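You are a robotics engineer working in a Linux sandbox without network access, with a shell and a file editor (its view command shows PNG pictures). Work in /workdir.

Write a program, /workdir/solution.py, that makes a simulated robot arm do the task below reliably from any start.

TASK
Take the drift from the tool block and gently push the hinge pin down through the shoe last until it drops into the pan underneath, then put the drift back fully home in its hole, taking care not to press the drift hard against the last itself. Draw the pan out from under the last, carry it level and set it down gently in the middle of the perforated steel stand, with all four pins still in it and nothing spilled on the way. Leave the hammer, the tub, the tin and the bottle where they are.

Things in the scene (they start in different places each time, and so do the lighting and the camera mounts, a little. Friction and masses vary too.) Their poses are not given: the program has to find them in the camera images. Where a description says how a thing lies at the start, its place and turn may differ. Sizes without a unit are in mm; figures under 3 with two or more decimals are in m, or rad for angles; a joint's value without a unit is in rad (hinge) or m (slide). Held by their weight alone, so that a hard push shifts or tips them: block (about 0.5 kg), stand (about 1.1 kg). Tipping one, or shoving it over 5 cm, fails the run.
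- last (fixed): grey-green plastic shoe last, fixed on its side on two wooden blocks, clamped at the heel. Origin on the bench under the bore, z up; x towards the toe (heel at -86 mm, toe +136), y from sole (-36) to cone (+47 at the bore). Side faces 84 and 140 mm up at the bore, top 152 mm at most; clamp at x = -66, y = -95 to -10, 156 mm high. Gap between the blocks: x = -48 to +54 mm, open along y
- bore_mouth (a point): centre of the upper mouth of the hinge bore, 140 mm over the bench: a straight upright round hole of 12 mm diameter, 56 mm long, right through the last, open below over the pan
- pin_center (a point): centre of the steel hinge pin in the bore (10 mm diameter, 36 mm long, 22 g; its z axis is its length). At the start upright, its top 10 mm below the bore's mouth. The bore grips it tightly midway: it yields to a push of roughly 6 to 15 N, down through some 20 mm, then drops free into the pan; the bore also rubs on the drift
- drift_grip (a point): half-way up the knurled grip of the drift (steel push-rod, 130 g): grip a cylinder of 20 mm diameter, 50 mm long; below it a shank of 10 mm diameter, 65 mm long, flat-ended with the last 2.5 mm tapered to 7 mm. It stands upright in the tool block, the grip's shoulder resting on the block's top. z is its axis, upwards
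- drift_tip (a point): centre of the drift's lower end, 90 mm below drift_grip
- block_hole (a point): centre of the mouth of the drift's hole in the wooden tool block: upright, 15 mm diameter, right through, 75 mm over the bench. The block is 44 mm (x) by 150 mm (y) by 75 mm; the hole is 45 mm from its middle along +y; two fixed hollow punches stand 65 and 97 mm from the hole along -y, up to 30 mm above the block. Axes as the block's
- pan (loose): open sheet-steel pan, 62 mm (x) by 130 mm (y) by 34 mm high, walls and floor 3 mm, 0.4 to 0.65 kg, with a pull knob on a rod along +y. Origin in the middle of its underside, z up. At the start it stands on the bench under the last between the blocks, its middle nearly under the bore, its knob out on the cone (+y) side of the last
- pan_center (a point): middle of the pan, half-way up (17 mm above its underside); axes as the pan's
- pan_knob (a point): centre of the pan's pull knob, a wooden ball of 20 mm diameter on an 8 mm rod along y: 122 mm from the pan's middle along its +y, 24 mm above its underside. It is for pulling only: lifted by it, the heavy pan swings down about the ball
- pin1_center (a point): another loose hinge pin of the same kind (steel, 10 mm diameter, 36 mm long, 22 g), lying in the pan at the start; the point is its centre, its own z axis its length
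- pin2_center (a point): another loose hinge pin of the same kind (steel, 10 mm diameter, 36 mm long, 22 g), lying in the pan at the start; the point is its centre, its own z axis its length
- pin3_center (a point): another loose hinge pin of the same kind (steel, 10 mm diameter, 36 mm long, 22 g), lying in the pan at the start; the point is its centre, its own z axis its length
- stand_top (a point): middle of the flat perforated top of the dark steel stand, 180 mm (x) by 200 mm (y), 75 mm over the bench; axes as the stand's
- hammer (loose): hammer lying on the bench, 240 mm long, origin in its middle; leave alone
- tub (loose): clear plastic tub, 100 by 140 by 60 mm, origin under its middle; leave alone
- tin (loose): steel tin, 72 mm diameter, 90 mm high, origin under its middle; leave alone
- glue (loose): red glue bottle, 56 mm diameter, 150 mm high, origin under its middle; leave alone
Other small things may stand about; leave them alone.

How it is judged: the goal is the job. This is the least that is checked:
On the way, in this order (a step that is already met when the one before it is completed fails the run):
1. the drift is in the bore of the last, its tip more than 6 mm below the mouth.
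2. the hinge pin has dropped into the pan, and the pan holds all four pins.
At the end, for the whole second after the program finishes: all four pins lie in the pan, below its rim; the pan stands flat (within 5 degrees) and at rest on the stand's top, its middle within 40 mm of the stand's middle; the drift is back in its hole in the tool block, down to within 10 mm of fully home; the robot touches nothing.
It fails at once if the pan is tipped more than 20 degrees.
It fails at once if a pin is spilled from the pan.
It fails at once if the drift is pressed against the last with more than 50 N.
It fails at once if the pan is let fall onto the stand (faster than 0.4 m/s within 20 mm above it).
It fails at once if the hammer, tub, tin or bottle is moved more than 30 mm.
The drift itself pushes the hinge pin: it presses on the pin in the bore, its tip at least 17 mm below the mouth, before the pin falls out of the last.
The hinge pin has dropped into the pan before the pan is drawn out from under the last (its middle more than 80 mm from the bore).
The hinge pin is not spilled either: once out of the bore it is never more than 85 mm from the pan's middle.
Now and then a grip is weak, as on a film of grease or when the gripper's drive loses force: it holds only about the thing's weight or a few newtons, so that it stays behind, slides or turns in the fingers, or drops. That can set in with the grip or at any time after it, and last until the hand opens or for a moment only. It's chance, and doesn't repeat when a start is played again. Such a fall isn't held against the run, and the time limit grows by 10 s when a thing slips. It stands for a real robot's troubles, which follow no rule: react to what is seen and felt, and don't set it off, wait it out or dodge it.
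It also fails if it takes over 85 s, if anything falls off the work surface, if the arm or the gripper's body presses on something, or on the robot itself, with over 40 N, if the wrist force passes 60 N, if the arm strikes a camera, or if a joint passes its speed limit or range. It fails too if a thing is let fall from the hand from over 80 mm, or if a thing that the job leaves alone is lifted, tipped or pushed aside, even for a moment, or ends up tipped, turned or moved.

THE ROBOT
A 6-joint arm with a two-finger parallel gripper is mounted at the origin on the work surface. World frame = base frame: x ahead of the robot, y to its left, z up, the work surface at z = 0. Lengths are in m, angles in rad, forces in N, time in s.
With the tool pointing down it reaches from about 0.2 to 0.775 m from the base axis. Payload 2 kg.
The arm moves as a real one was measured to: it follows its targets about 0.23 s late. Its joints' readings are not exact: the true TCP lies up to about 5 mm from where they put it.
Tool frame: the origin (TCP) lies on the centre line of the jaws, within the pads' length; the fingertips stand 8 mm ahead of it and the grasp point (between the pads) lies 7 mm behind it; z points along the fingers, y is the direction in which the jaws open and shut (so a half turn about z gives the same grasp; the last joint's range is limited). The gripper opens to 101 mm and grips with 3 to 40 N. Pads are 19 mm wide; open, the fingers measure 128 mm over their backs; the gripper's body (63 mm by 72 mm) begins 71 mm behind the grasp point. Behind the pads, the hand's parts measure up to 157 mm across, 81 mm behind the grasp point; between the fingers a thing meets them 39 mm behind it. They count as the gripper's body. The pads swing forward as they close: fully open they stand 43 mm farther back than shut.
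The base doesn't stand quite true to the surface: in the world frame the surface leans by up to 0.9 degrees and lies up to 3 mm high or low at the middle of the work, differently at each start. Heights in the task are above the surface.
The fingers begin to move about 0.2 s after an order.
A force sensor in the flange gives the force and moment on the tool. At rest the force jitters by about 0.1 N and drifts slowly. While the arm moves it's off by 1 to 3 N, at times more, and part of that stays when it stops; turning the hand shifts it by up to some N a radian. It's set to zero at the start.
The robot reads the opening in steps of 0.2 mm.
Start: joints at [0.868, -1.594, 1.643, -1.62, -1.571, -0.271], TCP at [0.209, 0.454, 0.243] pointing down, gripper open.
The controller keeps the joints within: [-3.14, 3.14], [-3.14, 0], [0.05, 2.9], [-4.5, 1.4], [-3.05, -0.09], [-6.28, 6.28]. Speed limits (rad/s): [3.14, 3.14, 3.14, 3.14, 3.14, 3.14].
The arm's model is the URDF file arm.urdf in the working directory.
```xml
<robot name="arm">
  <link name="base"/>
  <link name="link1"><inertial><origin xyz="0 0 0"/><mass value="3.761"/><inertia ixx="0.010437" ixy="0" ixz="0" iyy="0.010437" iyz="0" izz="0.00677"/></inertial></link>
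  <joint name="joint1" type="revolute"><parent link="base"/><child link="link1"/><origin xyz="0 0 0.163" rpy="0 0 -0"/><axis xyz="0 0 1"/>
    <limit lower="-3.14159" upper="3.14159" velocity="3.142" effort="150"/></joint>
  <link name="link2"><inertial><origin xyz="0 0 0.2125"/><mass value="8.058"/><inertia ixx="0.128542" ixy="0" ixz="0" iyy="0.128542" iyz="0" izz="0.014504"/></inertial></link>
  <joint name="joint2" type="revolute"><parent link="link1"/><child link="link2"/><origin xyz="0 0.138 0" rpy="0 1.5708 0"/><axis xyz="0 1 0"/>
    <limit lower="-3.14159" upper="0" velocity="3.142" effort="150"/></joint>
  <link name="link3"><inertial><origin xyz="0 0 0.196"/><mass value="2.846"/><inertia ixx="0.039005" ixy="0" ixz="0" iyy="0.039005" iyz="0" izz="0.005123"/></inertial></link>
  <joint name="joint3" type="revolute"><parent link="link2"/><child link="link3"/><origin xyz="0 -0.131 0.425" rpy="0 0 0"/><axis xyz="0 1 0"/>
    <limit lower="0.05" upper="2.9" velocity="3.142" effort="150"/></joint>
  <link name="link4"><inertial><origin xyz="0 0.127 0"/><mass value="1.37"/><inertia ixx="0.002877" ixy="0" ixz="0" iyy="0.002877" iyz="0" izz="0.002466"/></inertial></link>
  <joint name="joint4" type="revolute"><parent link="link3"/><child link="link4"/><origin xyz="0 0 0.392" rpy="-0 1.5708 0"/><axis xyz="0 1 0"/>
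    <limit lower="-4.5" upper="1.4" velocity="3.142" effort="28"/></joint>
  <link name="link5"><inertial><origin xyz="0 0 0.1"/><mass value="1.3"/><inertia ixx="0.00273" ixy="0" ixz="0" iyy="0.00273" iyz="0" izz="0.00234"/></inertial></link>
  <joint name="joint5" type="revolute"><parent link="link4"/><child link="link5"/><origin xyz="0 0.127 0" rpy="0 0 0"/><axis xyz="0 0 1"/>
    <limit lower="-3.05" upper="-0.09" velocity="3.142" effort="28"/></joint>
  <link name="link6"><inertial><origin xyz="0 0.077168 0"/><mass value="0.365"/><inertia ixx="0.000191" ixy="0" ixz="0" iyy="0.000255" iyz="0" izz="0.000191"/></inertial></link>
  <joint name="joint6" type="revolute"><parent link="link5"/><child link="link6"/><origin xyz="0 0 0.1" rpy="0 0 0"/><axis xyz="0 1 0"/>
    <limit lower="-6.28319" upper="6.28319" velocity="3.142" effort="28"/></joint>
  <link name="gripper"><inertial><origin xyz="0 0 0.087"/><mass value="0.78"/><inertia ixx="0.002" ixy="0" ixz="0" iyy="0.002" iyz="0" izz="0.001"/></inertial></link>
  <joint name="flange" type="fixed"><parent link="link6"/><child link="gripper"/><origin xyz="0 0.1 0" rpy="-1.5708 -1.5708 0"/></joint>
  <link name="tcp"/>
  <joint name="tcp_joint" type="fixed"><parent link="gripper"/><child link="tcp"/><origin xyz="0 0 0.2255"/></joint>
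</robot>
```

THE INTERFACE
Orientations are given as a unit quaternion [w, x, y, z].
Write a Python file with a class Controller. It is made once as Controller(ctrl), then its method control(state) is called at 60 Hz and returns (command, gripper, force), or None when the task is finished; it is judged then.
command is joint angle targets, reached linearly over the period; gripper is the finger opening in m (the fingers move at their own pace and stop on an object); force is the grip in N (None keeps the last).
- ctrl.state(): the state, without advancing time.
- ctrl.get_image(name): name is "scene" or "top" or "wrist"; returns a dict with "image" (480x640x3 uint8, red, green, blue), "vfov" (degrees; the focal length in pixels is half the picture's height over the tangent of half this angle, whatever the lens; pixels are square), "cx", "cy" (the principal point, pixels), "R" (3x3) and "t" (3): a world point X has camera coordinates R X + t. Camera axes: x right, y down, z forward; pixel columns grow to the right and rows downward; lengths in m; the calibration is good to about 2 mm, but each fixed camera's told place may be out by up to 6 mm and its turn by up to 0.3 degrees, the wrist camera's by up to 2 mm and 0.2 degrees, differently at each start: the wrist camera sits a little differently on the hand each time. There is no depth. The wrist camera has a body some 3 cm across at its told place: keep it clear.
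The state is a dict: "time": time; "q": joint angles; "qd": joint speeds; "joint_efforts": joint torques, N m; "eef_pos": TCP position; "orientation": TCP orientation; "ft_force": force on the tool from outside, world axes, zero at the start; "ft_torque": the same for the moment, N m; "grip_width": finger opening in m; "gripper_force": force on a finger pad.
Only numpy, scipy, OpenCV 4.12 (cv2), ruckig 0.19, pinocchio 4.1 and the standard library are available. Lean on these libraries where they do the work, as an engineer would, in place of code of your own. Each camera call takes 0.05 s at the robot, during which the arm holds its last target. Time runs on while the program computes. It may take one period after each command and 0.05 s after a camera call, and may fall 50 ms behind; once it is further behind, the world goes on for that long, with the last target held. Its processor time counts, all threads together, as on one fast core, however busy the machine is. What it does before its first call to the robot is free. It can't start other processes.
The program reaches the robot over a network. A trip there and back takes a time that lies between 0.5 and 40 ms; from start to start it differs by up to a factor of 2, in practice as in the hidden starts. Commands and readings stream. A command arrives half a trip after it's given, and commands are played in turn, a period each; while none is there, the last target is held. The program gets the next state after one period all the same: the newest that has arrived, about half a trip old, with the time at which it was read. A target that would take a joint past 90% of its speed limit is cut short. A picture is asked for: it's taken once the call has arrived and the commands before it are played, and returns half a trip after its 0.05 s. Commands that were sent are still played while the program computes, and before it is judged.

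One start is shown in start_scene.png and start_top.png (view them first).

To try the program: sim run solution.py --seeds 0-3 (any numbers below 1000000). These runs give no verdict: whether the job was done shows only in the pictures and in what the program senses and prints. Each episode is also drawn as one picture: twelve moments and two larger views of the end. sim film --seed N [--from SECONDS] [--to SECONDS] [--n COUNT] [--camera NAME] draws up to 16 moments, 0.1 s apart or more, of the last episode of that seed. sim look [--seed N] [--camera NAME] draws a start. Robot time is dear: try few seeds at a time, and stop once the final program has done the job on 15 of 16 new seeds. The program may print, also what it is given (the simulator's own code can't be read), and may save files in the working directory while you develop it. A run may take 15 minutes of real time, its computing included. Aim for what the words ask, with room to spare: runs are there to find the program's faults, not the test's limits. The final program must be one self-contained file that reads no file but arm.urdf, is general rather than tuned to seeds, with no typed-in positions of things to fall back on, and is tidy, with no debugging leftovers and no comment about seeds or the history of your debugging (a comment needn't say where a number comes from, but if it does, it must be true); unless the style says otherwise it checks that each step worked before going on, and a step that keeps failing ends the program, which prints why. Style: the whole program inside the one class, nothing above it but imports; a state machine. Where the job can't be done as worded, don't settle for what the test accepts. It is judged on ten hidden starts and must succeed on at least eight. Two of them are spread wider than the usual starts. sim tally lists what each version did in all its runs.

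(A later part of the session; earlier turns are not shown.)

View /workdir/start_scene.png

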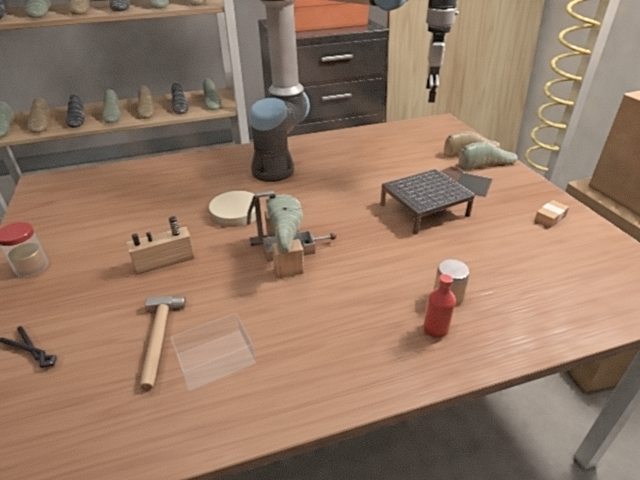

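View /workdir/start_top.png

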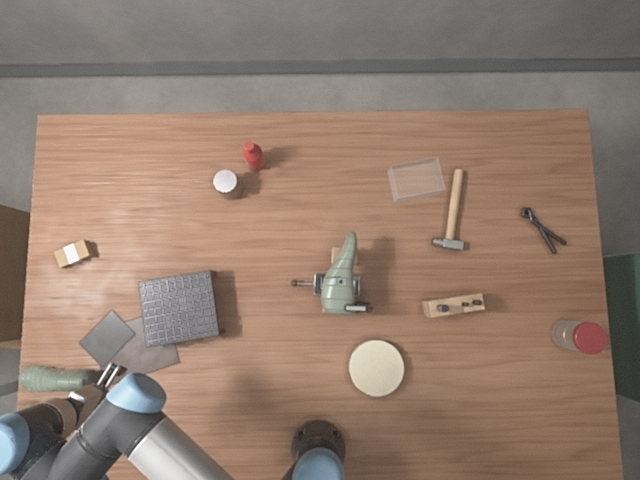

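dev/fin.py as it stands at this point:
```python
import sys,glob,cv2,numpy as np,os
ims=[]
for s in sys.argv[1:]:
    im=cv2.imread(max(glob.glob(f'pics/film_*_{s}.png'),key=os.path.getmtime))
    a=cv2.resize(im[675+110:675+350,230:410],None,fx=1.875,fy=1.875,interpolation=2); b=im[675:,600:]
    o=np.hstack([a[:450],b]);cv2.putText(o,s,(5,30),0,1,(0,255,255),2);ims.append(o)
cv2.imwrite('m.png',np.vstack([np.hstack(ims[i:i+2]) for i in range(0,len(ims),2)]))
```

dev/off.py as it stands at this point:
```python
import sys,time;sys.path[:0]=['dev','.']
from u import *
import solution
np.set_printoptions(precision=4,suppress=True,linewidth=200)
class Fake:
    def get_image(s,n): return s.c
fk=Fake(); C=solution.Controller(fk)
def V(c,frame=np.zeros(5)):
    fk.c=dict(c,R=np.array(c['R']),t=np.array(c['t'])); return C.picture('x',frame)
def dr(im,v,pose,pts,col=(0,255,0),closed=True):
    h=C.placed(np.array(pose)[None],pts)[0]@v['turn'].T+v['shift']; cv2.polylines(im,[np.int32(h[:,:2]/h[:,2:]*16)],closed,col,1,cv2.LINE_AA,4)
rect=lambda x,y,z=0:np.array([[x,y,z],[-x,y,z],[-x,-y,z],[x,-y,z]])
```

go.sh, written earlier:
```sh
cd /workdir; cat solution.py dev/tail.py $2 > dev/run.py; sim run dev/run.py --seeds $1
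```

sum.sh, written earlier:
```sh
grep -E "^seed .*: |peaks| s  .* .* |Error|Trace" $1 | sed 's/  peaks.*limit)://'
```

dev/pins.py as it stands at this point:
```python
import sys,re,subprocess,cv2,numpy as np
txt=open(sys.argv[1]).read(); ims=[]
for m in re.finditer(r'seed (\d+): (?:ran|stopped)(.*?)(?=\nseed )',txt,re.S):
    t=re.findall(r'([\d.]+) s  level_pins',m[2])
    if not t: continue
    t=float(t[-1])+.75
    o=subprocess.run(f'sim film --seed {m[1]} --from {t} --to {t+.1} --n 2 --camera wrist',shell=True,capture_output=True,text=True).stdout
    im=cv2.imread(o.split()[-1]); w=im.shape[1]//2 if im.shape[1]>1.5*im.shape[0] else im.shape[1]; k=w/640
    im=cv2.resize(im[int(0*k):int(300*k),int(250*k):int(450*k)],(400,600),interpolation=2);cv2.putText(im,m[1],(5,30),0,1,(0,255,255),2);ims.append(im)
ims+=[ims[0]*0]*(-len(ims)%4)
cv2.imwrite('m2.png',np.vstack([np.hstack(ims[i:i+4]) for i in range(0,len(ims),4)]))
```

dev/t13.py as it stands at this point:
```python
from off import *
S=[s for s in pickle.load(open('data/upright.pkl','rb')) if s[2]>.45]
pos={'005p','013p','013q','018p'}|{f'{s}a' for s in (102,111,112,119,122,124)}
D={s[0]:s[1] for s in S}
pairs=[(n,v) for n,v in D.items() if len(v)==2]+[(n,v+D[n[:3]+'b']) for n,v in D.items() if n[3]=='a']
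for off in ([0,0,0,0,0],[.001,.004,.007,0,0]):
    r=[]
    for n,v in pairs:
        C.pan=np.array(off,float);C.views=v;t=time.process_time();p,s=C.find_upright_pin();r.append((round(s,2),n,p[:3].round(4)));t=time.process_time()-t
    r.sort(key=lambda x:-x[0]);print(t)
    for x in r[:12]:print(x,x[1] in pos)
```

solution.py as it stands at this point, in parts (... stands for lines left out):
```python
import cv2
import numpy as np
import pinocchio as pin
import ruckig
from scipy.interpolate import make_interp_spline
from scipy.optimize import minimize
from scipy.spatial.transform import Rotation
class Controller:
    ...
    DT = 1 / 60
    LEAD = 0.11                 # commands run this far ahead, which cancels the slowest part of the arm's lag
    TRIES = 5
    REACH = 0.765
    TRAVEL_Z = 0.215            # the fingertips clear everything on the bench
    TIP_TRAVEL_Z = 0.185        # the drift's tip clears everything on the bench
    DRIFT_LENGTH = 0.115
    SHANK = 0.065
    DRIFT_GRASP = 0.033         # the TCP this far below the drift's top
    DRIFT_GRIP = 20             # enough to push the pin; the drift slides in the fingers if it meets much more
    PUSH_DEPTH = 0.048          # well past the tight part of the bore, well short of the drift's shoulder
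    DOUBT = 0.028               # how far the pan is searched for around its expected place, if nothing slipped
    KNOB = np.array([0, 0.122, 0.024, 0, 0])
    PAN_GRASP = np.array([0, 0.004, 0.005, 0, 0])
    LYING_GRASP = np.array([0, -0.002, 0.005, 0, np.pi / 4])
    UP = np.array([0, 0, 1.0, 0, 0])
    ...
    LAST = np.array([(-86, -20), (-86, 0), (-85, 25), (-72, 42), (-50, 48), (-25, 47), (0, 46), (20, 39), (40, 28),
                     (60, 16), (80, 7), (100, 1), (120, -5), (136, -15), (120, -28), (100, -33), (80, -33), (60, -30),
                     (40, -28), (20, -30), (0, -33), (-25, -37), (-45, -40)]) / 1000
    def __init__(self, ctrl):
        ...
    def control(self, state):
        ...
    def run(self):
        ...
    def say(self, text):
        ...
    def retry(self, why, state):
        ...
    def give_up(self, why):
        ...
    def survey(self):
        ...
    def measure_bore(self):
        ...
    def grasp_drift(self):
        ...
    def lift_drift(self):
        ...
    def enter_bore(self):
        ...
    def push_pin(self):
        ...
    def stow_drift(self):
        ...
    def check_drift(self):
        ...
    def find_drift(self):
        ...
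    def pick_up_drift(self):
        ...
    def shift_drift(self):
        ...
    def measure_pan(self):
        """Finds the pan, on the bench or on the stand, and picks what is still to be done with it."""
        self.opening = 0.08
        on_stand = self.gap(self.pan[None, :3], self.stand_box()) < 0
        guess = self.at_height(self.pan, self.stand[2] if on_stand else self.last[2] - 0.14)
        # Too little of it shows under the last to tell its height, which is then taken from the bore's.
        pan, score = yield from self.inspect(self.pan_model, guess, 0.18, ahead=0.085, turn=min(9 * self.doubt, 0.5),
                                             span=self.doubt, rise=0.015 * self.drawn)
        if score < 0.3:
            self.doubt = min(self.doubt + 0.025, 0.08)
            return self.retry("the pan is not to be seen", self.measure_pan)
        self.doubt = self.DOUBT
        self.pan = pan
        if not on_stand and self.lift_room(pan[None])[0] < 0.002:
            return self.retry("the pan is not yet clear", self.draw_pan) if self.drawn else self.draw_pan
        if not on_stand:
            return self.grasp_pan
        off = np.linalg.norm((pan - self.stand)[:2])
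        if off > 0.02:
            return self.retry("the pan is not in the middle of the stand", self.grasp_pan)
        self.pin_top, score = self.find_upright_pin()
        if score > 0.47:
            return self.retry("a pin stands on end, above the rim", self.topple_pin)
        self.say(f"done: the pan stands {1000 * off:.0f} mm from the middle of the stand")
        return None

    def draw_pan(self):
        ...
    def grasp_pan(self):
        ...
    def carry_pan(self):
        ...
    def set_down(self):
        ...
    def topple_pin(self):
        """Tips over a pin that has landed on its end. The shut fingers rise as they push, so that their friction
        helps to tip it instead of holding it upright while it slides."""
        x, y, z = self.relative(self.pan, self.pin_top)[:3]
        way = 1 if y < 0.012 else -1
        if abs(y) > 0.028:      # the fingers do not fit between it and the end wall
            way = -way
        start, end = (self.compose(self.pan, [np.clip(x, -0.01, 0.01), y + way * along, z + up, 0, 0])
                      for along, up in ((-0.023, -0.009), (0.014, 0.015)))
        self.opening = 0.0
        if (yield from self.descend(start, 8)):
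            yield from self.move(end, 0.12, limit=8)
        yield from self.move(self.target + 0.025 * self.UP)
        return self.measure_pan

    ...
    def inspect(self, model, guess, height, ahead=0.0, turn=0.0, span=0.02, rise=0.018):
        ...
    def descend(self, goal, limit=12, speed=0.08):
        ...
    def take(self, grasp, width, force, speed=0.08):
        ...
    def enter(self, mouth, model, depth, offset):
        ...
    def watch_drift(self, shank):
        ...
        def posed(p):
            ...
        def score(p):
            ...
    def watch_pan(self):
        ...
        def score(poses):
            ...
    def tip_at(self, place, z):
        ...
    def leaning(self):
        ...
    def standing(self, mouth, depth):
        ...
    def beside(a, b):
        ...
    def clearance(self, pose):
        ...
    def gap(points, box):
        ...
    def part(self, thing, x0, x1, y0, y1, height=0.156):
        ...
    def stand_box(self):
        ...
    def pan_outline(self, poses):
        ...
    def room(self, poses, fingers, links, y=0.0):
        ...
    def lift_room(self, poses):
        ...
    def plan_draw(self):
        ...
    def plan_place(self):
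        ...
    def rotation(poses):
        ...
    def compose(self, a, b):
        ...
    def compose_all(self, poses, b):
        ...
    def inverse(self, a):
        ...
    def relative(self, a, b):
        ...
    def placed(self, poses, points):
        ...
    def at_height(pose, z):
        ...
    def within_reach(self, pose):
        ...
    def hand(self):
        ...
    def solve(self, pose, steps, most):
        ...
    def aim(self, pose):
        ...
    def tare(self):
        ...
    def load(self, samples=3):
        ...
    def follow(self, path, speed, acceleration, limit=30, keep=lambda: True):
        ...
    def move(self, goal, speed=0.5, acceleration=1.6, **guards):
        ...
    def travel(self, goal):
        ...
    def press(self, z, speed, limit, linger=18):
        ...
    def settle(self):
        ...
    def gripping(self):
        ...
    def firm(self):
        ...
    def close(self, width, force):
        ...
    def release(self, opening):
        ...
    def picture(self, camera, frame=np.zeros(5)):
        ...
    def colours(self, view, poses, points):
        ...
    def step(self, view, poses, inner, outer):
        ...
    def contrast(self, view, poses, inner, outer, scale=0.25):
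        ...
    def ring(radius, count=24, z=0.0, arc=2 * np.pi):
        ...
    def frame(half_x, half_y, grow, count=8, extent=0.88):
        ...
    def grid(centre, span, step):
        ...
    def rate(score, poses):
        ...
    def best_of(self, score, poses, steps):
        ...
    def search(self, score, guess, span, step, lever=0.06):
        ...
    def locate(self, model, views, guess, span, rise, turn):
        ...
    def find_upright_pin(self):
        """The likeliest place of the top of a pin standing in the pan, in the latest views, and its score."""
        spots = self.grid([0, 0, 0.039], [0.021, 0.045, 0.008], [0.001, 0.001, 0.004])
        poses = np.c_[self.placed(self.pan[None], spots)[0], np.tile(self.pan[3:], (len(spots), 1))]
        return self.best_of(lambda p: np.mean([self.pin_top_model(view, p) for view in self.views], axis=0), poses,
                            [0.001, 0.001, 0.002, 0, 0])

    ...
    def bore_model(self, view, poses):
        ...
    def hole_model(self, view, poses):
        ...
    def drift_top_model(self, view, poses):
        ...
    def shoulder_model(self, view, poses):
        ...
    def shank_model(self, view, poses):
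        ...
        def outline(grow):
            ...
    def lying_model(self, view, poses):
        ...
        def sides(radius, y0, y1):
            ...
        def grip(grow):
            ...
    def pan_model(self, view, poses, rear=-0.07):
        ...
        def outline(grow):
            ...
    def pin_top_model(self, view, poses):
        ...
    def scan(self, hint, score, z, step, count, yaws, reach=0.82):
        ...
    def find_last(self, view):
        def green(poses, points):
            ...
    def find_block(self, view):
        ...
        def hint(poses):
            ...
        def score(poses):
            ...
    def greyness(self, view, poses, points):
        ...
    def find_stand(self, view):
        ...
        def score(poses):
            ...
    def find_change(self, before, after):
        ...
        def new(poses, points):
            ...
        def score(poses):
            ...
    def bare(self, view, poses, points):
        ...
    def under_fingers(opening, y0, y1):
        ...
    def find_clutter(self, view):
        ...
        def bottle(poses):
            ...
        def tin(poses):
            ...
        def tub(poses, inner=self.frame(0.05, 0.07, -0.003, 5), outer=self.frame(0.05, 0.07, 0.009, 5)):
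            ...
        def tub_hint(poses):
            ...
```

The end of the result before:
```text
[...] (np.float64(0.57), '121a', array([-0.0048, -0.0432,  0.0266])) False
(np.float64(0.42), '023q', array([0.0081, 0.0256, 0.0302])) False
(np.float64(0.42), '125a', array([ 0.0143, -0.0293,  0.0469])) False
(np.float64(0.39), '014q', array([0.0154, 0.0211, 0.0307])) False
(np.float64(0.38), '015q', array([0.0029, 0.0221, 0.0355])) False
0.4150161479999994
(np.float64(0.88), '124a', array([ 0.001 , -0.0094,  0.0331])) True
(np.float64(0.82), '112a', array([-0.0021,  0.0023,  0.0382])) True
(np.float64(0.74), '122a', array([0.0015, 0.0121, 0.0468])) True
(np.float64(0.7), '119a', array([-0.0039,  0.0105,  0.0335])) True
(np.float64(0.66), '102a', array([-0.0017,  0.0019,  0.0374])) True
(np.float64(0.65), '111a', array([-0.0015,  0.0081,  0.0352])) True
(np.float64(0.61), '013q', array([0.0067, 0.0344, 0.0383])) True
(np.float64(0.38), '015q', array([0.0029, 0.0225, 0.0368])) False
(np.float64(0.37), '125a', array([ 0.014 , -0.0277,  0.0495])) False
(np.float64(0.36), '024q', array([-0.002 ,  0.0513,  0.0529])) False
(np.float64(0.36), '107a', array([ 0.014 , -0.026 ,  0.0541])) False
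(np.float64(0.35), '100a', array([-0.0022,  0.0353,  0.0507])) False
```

```bash
cd /workdir; python3 - <<'E'
s=open('solution.py').read()
def rep(a,b):
    global s
    assert s.count(a)==1,a
    s=s.replace(a,b)
rep("[0.021, 0.045, 0.008], [0.001, 0.001, 0.004])","[0.021, 0.045, 0.003], [0.001, 0.001, 0.003])")
rep("""poses,
                            [0.001, 0.001, 0.002, 0, 0])""","""poses,
                            [0.001, 0.001, 0, 0, 0])""")
rep("x, y, z = self.relative(self.pan, self.pin_top)[:3]","x, y = self.relative(self.pan, self.pin_top)[:2]")
rep("""y + way * along, z + up, 0, 0])
                      for along, up in ((-0.023, -0.009), (0.014, 0.015)))""","""y + way * along, z, 0, 0])
                      for along, z in ((-0.023, 0.03), (0.014, 0.054)))""")
open('solution.py','w').write(s)
E
python3 dev/t13.py | cut -c1-90; bash dev/go.sh 124 | sed -n '/grasp_pan/,$p;/data\/r/p;/peaks/p'
```

```text
0.2639858129999997
(np.float64(0.85), '124a', array([ 0.0009, -0.0085,  0.036 ])) True
(np.float64(0.79), '112a', array([-0.0019,  0.0014,  0.036 ])) True
(np.float64(0.68), '122a', array([0.0019, 0.0106, 0.042 ])) True
(np.float64(0.67), '119a', array([-0.004 ,  0.0112,  0.036 ])) True
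(np.float64(0.66), '102a', array([-0.0019,  0.0015,  0.036 ])) True
(np.float64(0.64), '111a', array([-0.0015,  0.0084,  0.036 ])) True
(np.float64(0.6), '013q', array([0.0069, 0.0345, 0.039 ])) True
(np.float64(0.35), '015q', array([0.0028, 0.0233, 0.039 ])) False
(np.float64(0.34), '110a', array([-0.0204, -0.0386,  0.036 ])) False
(np.float64(0.34), '121a', array([-0.0051, -0.0398,  0.036 ])) False
(np.float64(0.33), '120a', array([-0.0043,  0.0328,  0.042 ])) False
(np.float64(0.32), '000q', array([0.0188, 0.0228, 0.036 ])) False
0.32683556499999966
(np.float64(0.73), '112a', array([-0.0022,  0.0037,  0.043 ])) True
(np.float64(0.7), '122a', array([0.0018, 0.011 , 0.043 ])) True
(np.float64(0.66), '124a', array([ 0.0006, -0.006 ,  0.043 ])) True
(np.float64(0.58), '013q', array([0.006 , 0.0357, 0.043 ])) True
(np.float64(0.55), '102a', array([-0.0021,  0.0031,  0.043 ])) True
(np.float64(0.45), '111a', array([-0.0017,  0.0101,  0.043 ])) True
(np.float64(0.45), '119a', array([-0.0041,  0.0139,  0.043 ])) True
(np.float64(0.37), '125a', array([ 0.014 , -0.0279,  0.049 ])) False
(np.float64(0.36), '107a', array([ 0.0145, -0.0289,  0.049 ])) False
(np.float64(0.35), '117a', array([-0.0174, -0.0391,  0.049 ])) False
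(np.float64(0.34), '015q', array([-0.0182, -0.022 ,  0.049 ])) False
(np.float64(0.34), '024p', array([-0.0066, -0.01  ,  0.049 ])) False
  peaks (forces smoothed over 0.04 s; joint_speed as a share of its limit): {'wrist_N': 9.1, 'joint_speed': 0.44}
    data/r025.pkl
     39.4 s  grasp_pan
         pan held [ 0.0004 -0.0056 -0.0054  0.0019  0.0003] 0.0 [-0.2436  0.1253 -7.8495]
     43.3 s  carry_pan
         pan held [ 0.0004 -0.0056 -0.0054  0.0019  0.0003] 0.0 [ 0.0241  0.0774 -7.674 ]
         pan held [ 0.0004 -0.0056 -0.0054  0.0019  0.0003] 0.0 [-0.3656  0.1237 -7.3707]
     48.1 s  set_down
         press stop 49.6 0.0569 0.0814 [-0.8806 -0.8436 10.4623]
     50.0 s  measure_pan
         locate pan_model [0.4502 0.4191 0.0754 0.1379 0.    ] d [0.     0.0004 0.0039 0.0013] 0.63
     52.2 s  done: the pan stands 0 mm from the middle of the stand
seed 124 drawn, picture: /workdir/pics/film_56_124.png
1 run
```

View /workdir/pics/film_56_124.png

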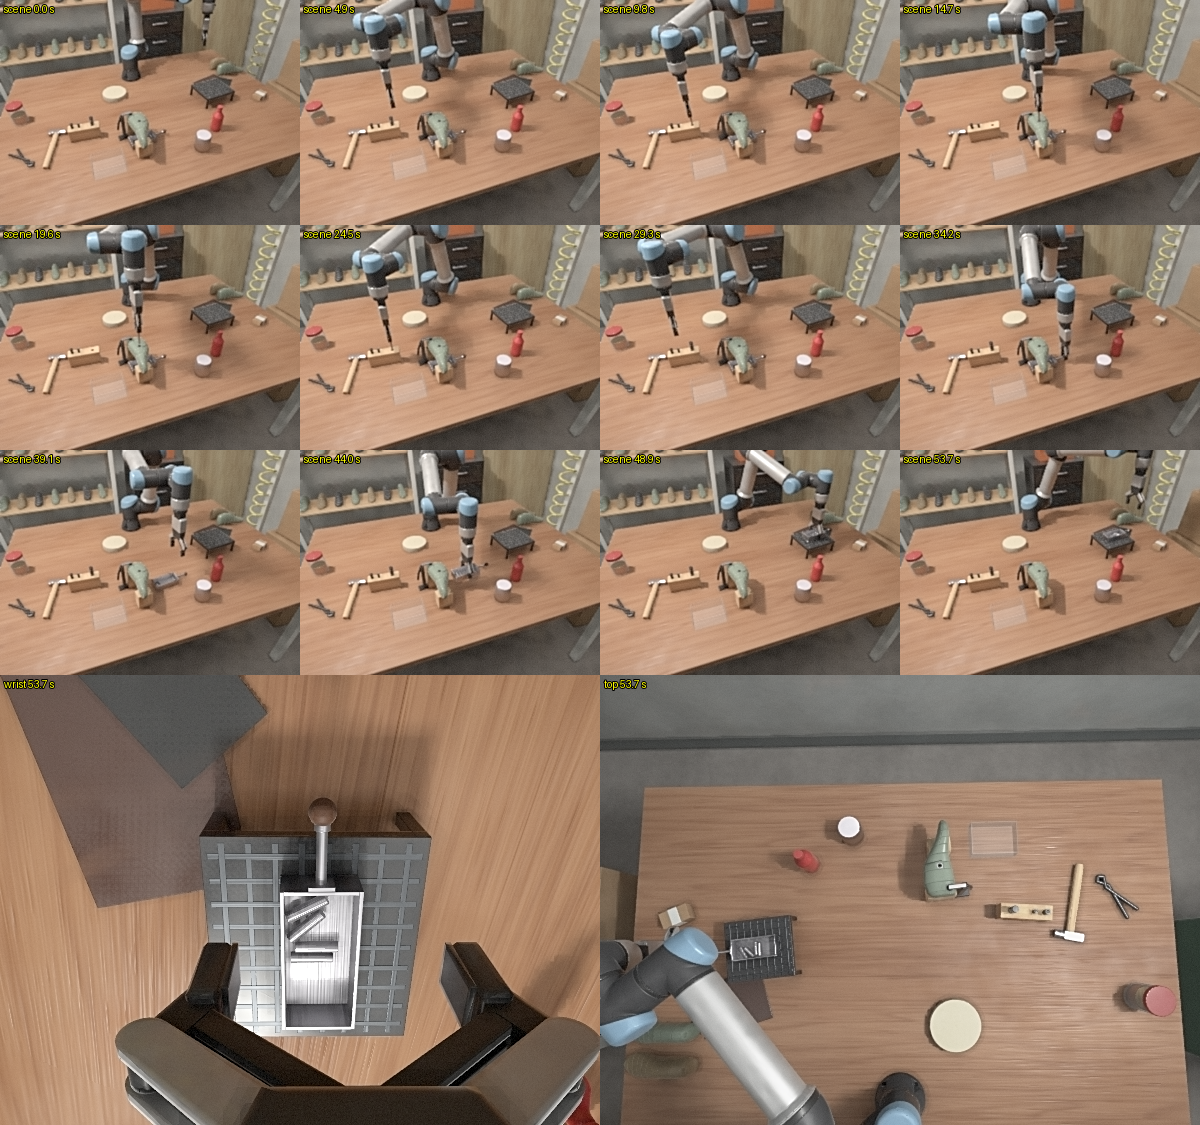

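```bash
cd /workdir; sed -i 's/if score > 0.47:/if score > 0.44:/' solution.py; md5sum solution.py; sim run solution.py --seeds 130-133 > w1.txt; bash dev/sum.sh w1.txt; python3 dev/fin.py 130 131 132 133; sed -i "s/level_pins'/grasp_pan'/; s/float(t\[-1\])+.75/float(t[-1])+.8/; s/im\[int(0\*k):int(300\*k),int(250\*k):int(450\*k)\]/im[int(90*k):int(430*k),int(240*k):int(467*k)]/" dev/pins.py; python3 dev/pins.py w1.txt
```

```text
8d0b8191f5118f47107d65704507c942  solution.py
seed 130: ran (50.78 s, 0.82 s of it while the program computed)
 {'wrist_N': 12.2, 'joint_speed': 0.49}
     17.7 s  the drift is 47 mm deep, pushed with up to 8 N
     49.2 s  done: the pan stands 1 mm from the middle of the stand
seed 131: ran (57.69 s, 0.82 s of it while the program computed)
 {'wrist_N': 9.49, 'joint_speed': 0.44}
     17.3 s  the drift is 48 mm deep, pushed with up to 7 N
     50.9 s  a pin stands on end, above the rim
     56.2 s  done: the pan stands 1 mm from the middle of the stand
seed 132: ran (51.02 s, 0.89 s of it while the program computed)
 {'wrist_N': 10.38, 'joint_speed': 0.45}
     17.5 s  the drift is 47 mm deep, pushed with up to 8 N
     49.4 s  done: the pan stands 1 mm from the middle of the stand
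seed 133: ran (58.91 s, 1.19 s of it while the program computed)
 {'wrist_N': 9.15, 'joint_speed': 0.42}
     17.6 s  the drift is 47 mm deep, pushed with up to 9 N
     52.0 s  a pin stands on end, above the rim
     57.5 s  done: the pan stands 1 mm from the middle of the stand
seed 130 drawn, picture: /workdir/pics/film_60_130.png
seed 131 drawn, picture: /workdir/pics/film_60_131.png
seed 132 drawn, picture: /workdir/pics/film_60_132.png
seed 133 drawn, picture: /workdir/pics/film_60_133.png
```

View /workdir/m.png

View /workdir/m2.png

```bash
cd /workdir; sim film --seed 131 --from 52 --to 55 --n 16 --camera wrist
```

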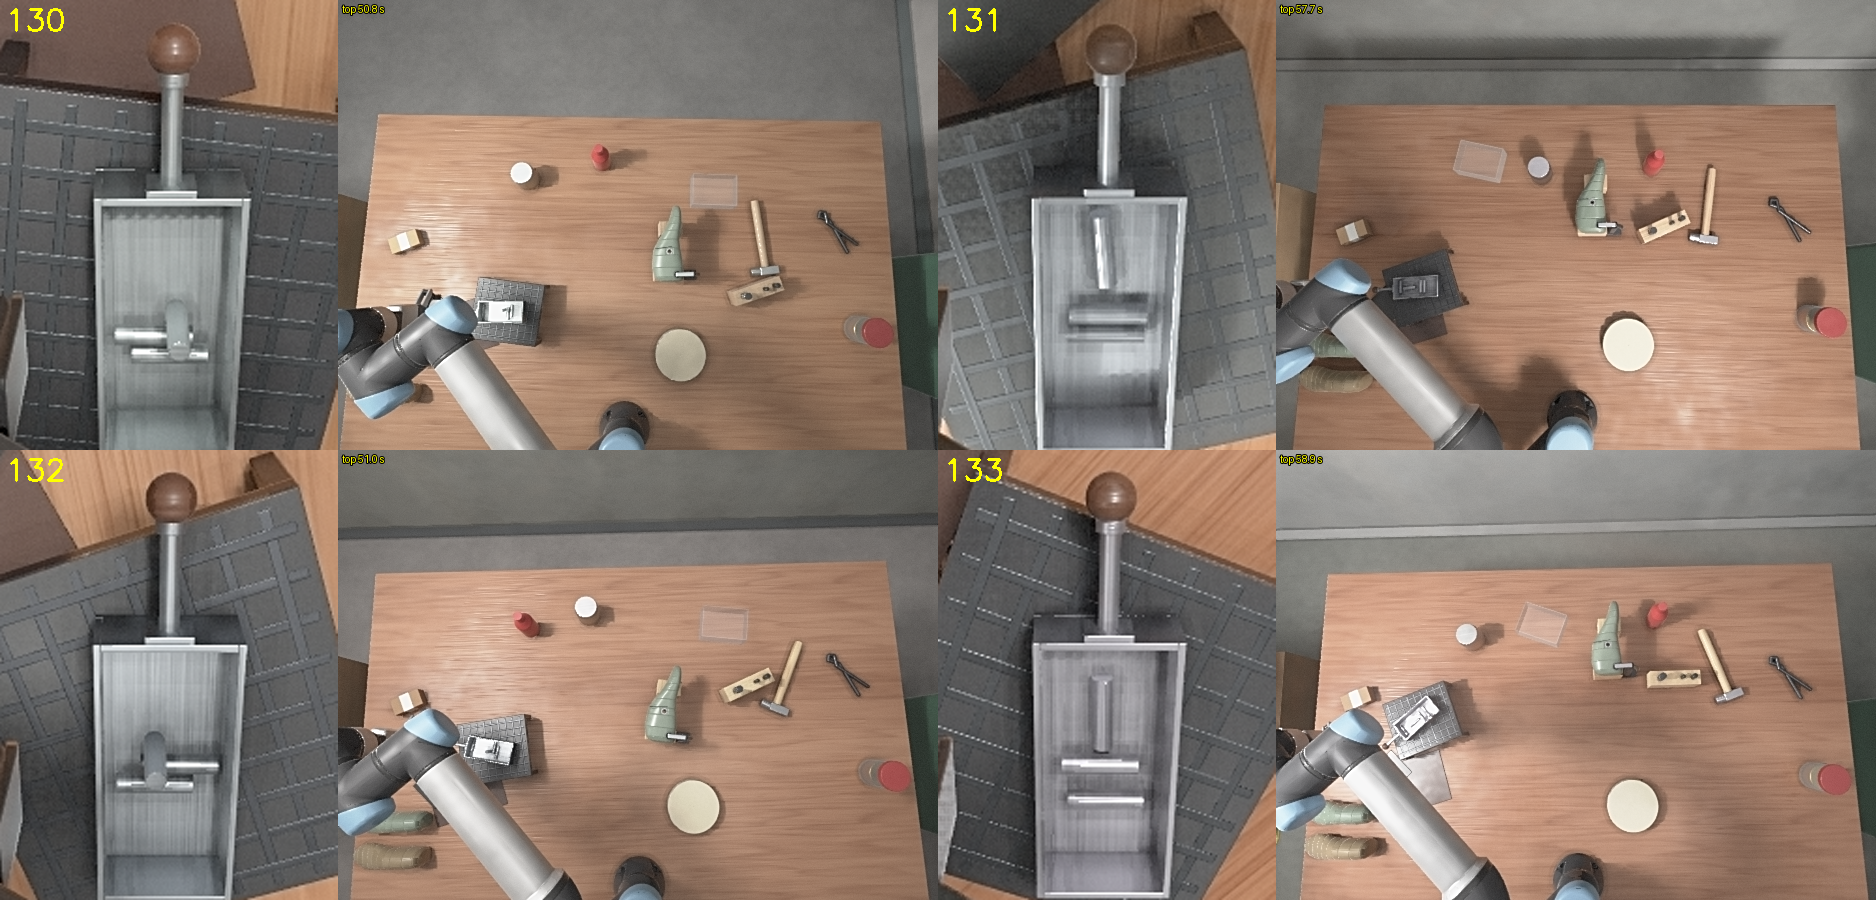

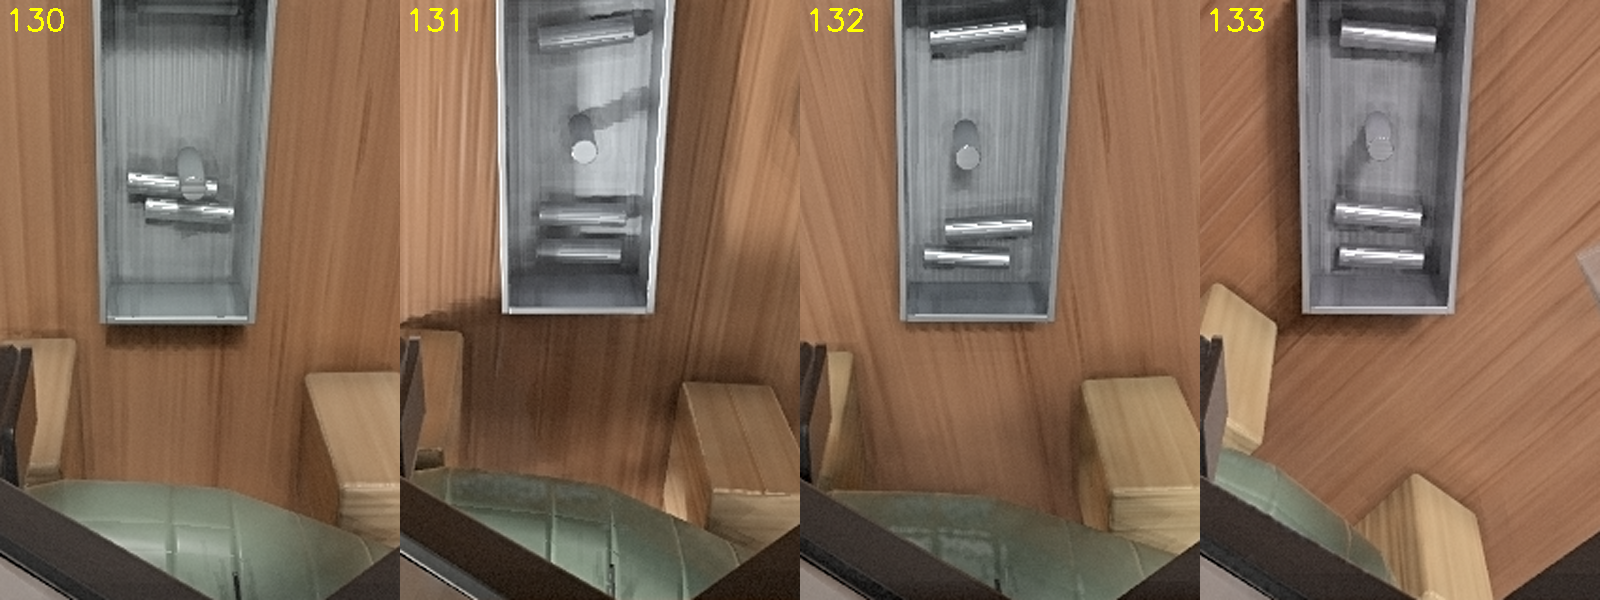

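```text
picture: /workdir/pics/part_137_131.png
```

```bash
cd /workdir; cat > dev/grab2.py <<'E'
from off import *
import re,subprocess
S=pickle.load(open('data/upright.pkl','rb'))
pics,_=pickle.load(open('data/r025.pkl','rb'));ref=pics[-1];C.now=ref['state'];C.target=np.zeros(5);H=C.hand()
def frame(seed,t):
    o=subprocess.run(f'sim film --seed {seed} --from {t} --to {t+.1} --n 2 --camera wrist',shell=True,capture_output=True,text=True).stdout
    return dict(ref,image=cv2.resize(cv2.imread(o.split()[-1])[:,:600,::-1],(640,480),interpolation=cv2.INTER_CUBIC))
def fit(c,z0,dz):
    v=V(c,H)
    p,sc=max((C.search(lambda p:C.pan_model(v,p),np.array([0,-.07,z,0,0]),[.008,.06,0,.06,0],.0015) for z in z0+dz),key=lambda r:r[1])
    return C.search(lambda p:C.pan_model(v,p),p,[.001,.002,0,.02,0],.001)
for f in sys.argv[1:]:
  for m in re.finditer(r'seed (\d+): (?:ran|stopped)(.*?)(?=\nseed )',open(f).read(),re.S):
    L=re.findall(r'([\d.]+) s  (.*)',m[2]);k=0
    for (t0,a),(t1,b) in zip(L,L[1:]):
        if a!='measure_pan' or b=='draw_pan': continue
        k+=1;t1=float(t1)
        cs=[frame(m[1],t1+d) for d in(-.82,-.02)]
        p2,s2=fit(cs[1],-.187,np.arange(-.009,.01,.003));p1,s1=fit(cs[0],p2[2],np.zeros(1))
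        n=m[1]+'efgh'[k-1];print(n,p1[:3].round(3),p2[:3].round(3),round(s1,2),round(s2,2))
        S=[s for s in S if s[0]!=n]+[(n,[V(c,C.compose(H,p)) for c,p in zip(cs,(p1,p2))],min(s1,s2),None)]
pickle.dump(S,open('data/upright.pkl','wb'))
E
python3 dev/grab2.py w1.txt v3.txt v5.txt
```

View /workdir/pics/part_137_131.png

```text
130e [-0.003 -0.116 -0.19 ] [-0.003 -0.045 -0.19 ] 0.85 0.87
130f [-0.003 -0.044 -0.187] [-0.003 -0.114 -0.187] 0.7 0.67
131e [-0.004 -0.114 -0.187] [-0.004 -0.045 -0.187] 0.87 0.88
131f [-0.003 -0.045 -0.19 ] [-0.003 -0.115 -0.19 ] 0.67 0.66
131g [-0.003 -0.045 -0.19 ] [-0.003 -0.115 -0.19 ] 0.66 0.68
132e [-0.004 -0.115 -0.19 ] [-0.004 -0.045 -0.19 ] 0.88 0.88
132f [-0.004 -0.046 -0.193] [-0.003 -0.116 -0.193] 0.73 0.74
133e [-0.004 -0.115 -0.19 ] [-0.004 -0.045 -0.19 ] 0.83 0.88
133f [-0.003 -0.044 -0.193] [-0.004 -0.114 -0.193] 0.74 0.71
133g [-0.003 -0.045 -0.193] [-0.003 -0.115 -0.193] 0.75 0.73
110e [-0.003 -0.115 -0.19 ] [-0.003 -0.045 -0.19 ] 0.87 0.87
110f [-0.003 -0.046 -0.19 ] [-0.003 -0.116 -0.19 ] 0.65 0.62
111e [-0.004 -0.115 -0.19 ] [-0.004 -0.045 -0.19 ] 0.77 0.81
111f [-0.003 -0.045 -0.193] [-0.003 -0.115 -0.193] 0.71 0.69
112e [-0.004 -0.114 -0.19 ] [-0.003 -0.045 -0.19 ] 0.87 0.89
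112f [-0.002 -0.044 -0.193] [-0.002 -0.115 -0.193] 0.75 0.76
113e [-0.005 -0.116 -0.187] [-0.005 -0.046 -0.187] 0.82 0.86
113f [-0.002 -0.045 -0.19 ] [-0.002 -0.115 -0.19 ] 0.74 0.73
114e [-0.003 -0.116 -0.19 ] [-0.003 -0.046 -0.19 ] 0.79 0.81
114f [-0.003 -0.044 -0.196] [-0.003 -0.114 -0.196] 0.7 0.68
115e [-0.003 -0.115 -0.19 ] [-0.003 -0.045 -0.19 ] 0.84 0.85
115f [-0.003 -0.044 -0.193] [ 0.    -0.112 -0.193] 0.71 0.74
122e [-0.004 -0.115 -0.19 ] [-0.004 -0.045 -0.19 ] 0.81 0.81
122f [-0.003 -0.045 -0.193] [-0.003 -0.115 -0.193] 0.69 0.68
123e [-0.003 -0.117 -0.19 ] [-0.004 -0.047 -0.19 ] 0.81 0.83
123f [-0.003 -0.044 -0.187] [-0.003 -0.115 -0.187] 0.71 0.69
124e [-0.004 -0.114 -0.187] [-0.003 -0.044 -0.187] 0.84 0.85
124f [-0.003 -0.116 -0.187] [-0.003 -0.116 -0.187] 0.65 0.65
125e [-0.004 -0.116 -0.19 ] [-0.004 -0.046 -0.19 ] 0.84 0.85
125f [-0.004 -0.045 -0.187] [ 0.003 -0.109 -0.187] 0.74 0.69
```

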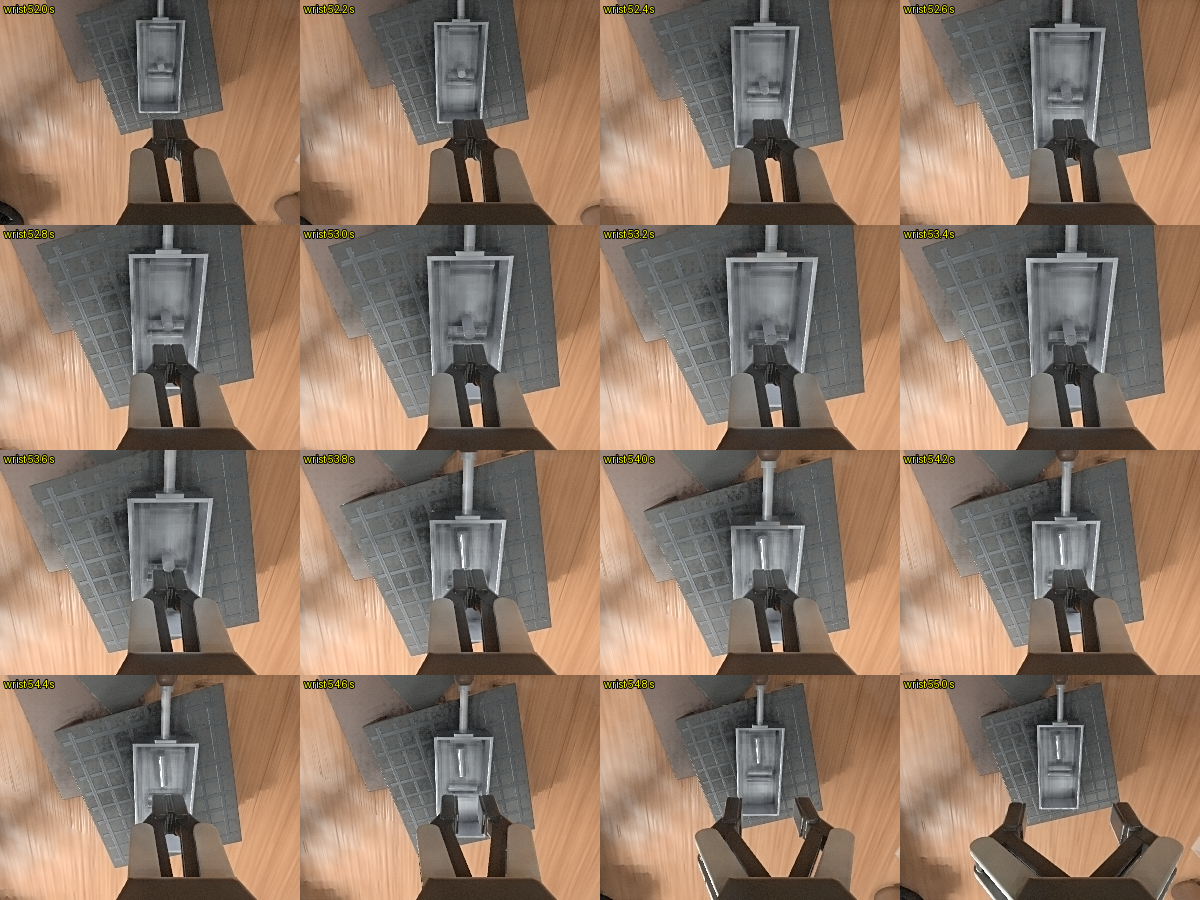

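```bash
cd /workdir; cat > dev/t14.py <<'E'
from off import *
S=[s for s in pickle.load(open('data/upright.pkl','rb')) if s[2]>.45 and s[0][:3]!='124' or s[0] in('124a','124b')]
pos={'013q'}|{f'{s}{k}' for s in (102,111,112,119,122,124) for k in 'ae'}|{f'{s}{k}' for s in range(130,134) for k in 'ef'}
D={s[0]:s[1] for s in S}
pairs=[(n,v) for n,v in D.items() if len(v)==2]+[(n,v+D[n[:3]+'b']) for n,v in D.items() if n[3]=='a']
def feats(self,view,poses):
    def al(points,out,eps=.02):
        a,b=(self.step(view,poses,points+d,points-d)[...,0] for d in (out,np.cross(out,[0,0,1])))
        return a,b
    R=0.0049
    n=self.ring(1,10,arc=2.8)
    zs=np.linspace(-.003,-.033,7)
    sides=np.array([[x*R,0,z] for x in(-1,1) for z in zs])
    inner=np.array([[x,0.004,z] for x in(-.002,.002) for z in zs[1:-1]])
    P=[(n*R,n*.0007),(-n*R,-n*.0007),(sides,sides*[1,0,0]/R*.0007),(n*R+[0,0,-.036],n*.0007),(inner,np.tile([.0007,0,0],(len(inner),1)))]
    return [al(*p) for p in P]
if __name__=='__main__':
  G=C.grid([0,0,.039,0,0],[.021,.045,.003,0,0],[.001,.001,.003,1,1]);out={}
  for n,vs in pairs:
    F=[]
    for v in vs:
        r=[feats(C,v,G[i:i+2000]) for i in range(0,len(G),2000)]
        F.append([[np.concatenate([x[k][j] for x in r]).astype(np.float16) for j in(0,1)] for k in range(5)])
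    out[n]=F
  pickle.dump((G,out),open('data/uf.pkl','wb'))
E
python3 dev/t14.py
cat > dev/t15.py <<'E'
from t14 import *
G,out=pickle.load(open('data/uf.pkl','rb'))
def sc(F,w,eps,k,signed):
    t=0
    for f in F:
        f=[[x.astype(np.float32) for x in p] for p in f]
        I=(f[4][0]**2+f[4][1]**2).mean(1,keepdims=True)
        for j in range(4):
            a,b=f[j]; a2=a*a
            t=t+w[j]*(((a*abs(a) if signed and j==0 else a2)-b*b)/(a2+b*b+eps**2+k*I)).mean(1)
    return t/len(F)/sum(w)
for a in [((1,1,0,0),.02,0,1),((1,1,1,1),.02,0,0),((1,1,1,1),.01,1,0),((1,1,1,1),.01,3,0),((1,1,1,1),.005,1,0),((1,1,1.4,1),.01,1,1),((1,1,1,0),.01,1,0),((1,1,1,.5),.01,2,0),((.5,1,1,1),.01,1,0)]:
    r=sorted((round(float(sc(F,*a).max()),2),n) for n,F in out.items())
    print(a,'\n  pos',[f'{n}:{s}' for s,n in r if n in pos][:7],'\n  neg',[f'{n}:{s}' for s,n in r if n not in pos][-5:],len(r))
E
python3 dev/t15.py
```

```text
((1, 1, 0, 0), 0.02, 0, 1) 
  pos ['130e:0.33', '130f:0.49', '133f:0.5', '122e:0.54', '133e:0.55', '132f:0.57', '013q:0.6'] 
  neg ['015q:0.33', '008q:0.34', '115e:0.34', '121a:0.35', '131g:0.37'] 75
((1, 1, 1, 1), 0.02, 0, 0) 
  pos ['133f:0.42', '130e:0.43', '133e:0.46', '112a:0.47', '130f:0.47', '122a:0.56', '013q:0.58'] 
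  neg ['114a:0.4', '011q:0.41', '117a:0.41', '018q:0.42', '113e:0.42'] 75
((1, 1, 1, 1), 0.01, 1, 0) 
  pos ['130e:0.38', '133f:0.39', '133e:0.41', '112a:0.43', '130f:0.45', '122a:0.46', '111a:0.5'] 
  neg ['123f:0.33', '114e:0.35', '000q:0.36', '114a:0.36', '011q:0.41'] 75
((1, 1, 1, 1), 0.01, 3, 0) 
  pos ['130e:0.32', '133f:0.34', '122a:0.35', '133e:0.35', '112a:0.38', '130f:0.42', '111a:0.43'] 
  neg ['110f:0.3', '114a:0.3', '123f:0.3', '000q:0.32', '011q:0.37'] 75
((1, 1, 1, 1), 0.005, 1, 0) 
  pos ['130e:0.38', '133f:0.39', '133e:0.41', '112a:0.43', '130f:0.46', '122a:0.47', '111a:0.5'] 
  neg ['008q:0.34', '114e:0.35', '000q:0.36', '114a:0.36', '011q:0.42'] 75
((1, 1, 1.4, 1), 0.01, 1, 1) 
  pos ['130e:0.29', '133f:0.38', '112a:0.42', '130f:0.42', '133e:0.42', '122a:0.47', '111a:0.5'] 
  neg ['120a:0.33', '007q:0.34', '023p:0.34', '123f:0.36', '011q:0.43'] 75
((1, 1, 1, 0), 0.01, 1, 0) 
  pos ['130e:0.42', '133f:0.43', '133e:0.49', '122a:0.53', '130f:0.53', '119a:0.55', '122e:0.55'] 
  neg ['007q:0.42', '008q:0.43', '114e:0.44', '011q:0.46', '114a:0.46'] 75
((1, 1, 1, 0.5), 0.01, 2, 0) 
  pos ['130e:0.33', '133f:0.39', '133e:0.4', '122a:0.43', '112a:0.46', '130f:0.46', '111a:0.48'] 
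  neg ['008q:0.35', '114e:0.35', '000q:0.36', '114a:0.36', '011q:0.41'] 75
((0.5, 1, 1, 1), 0.01, 1, 0) 
  pos ['112a:0.37', '130e:0.39', '133e:0.42', '133f:0.42', '122a:0.46', '130f:0.47', '111a:0.49'] 
  neg ['023p:0.38', '114a:0.38', '123f:0.38', '000q:0.41', '011q:0.47'] 75
```

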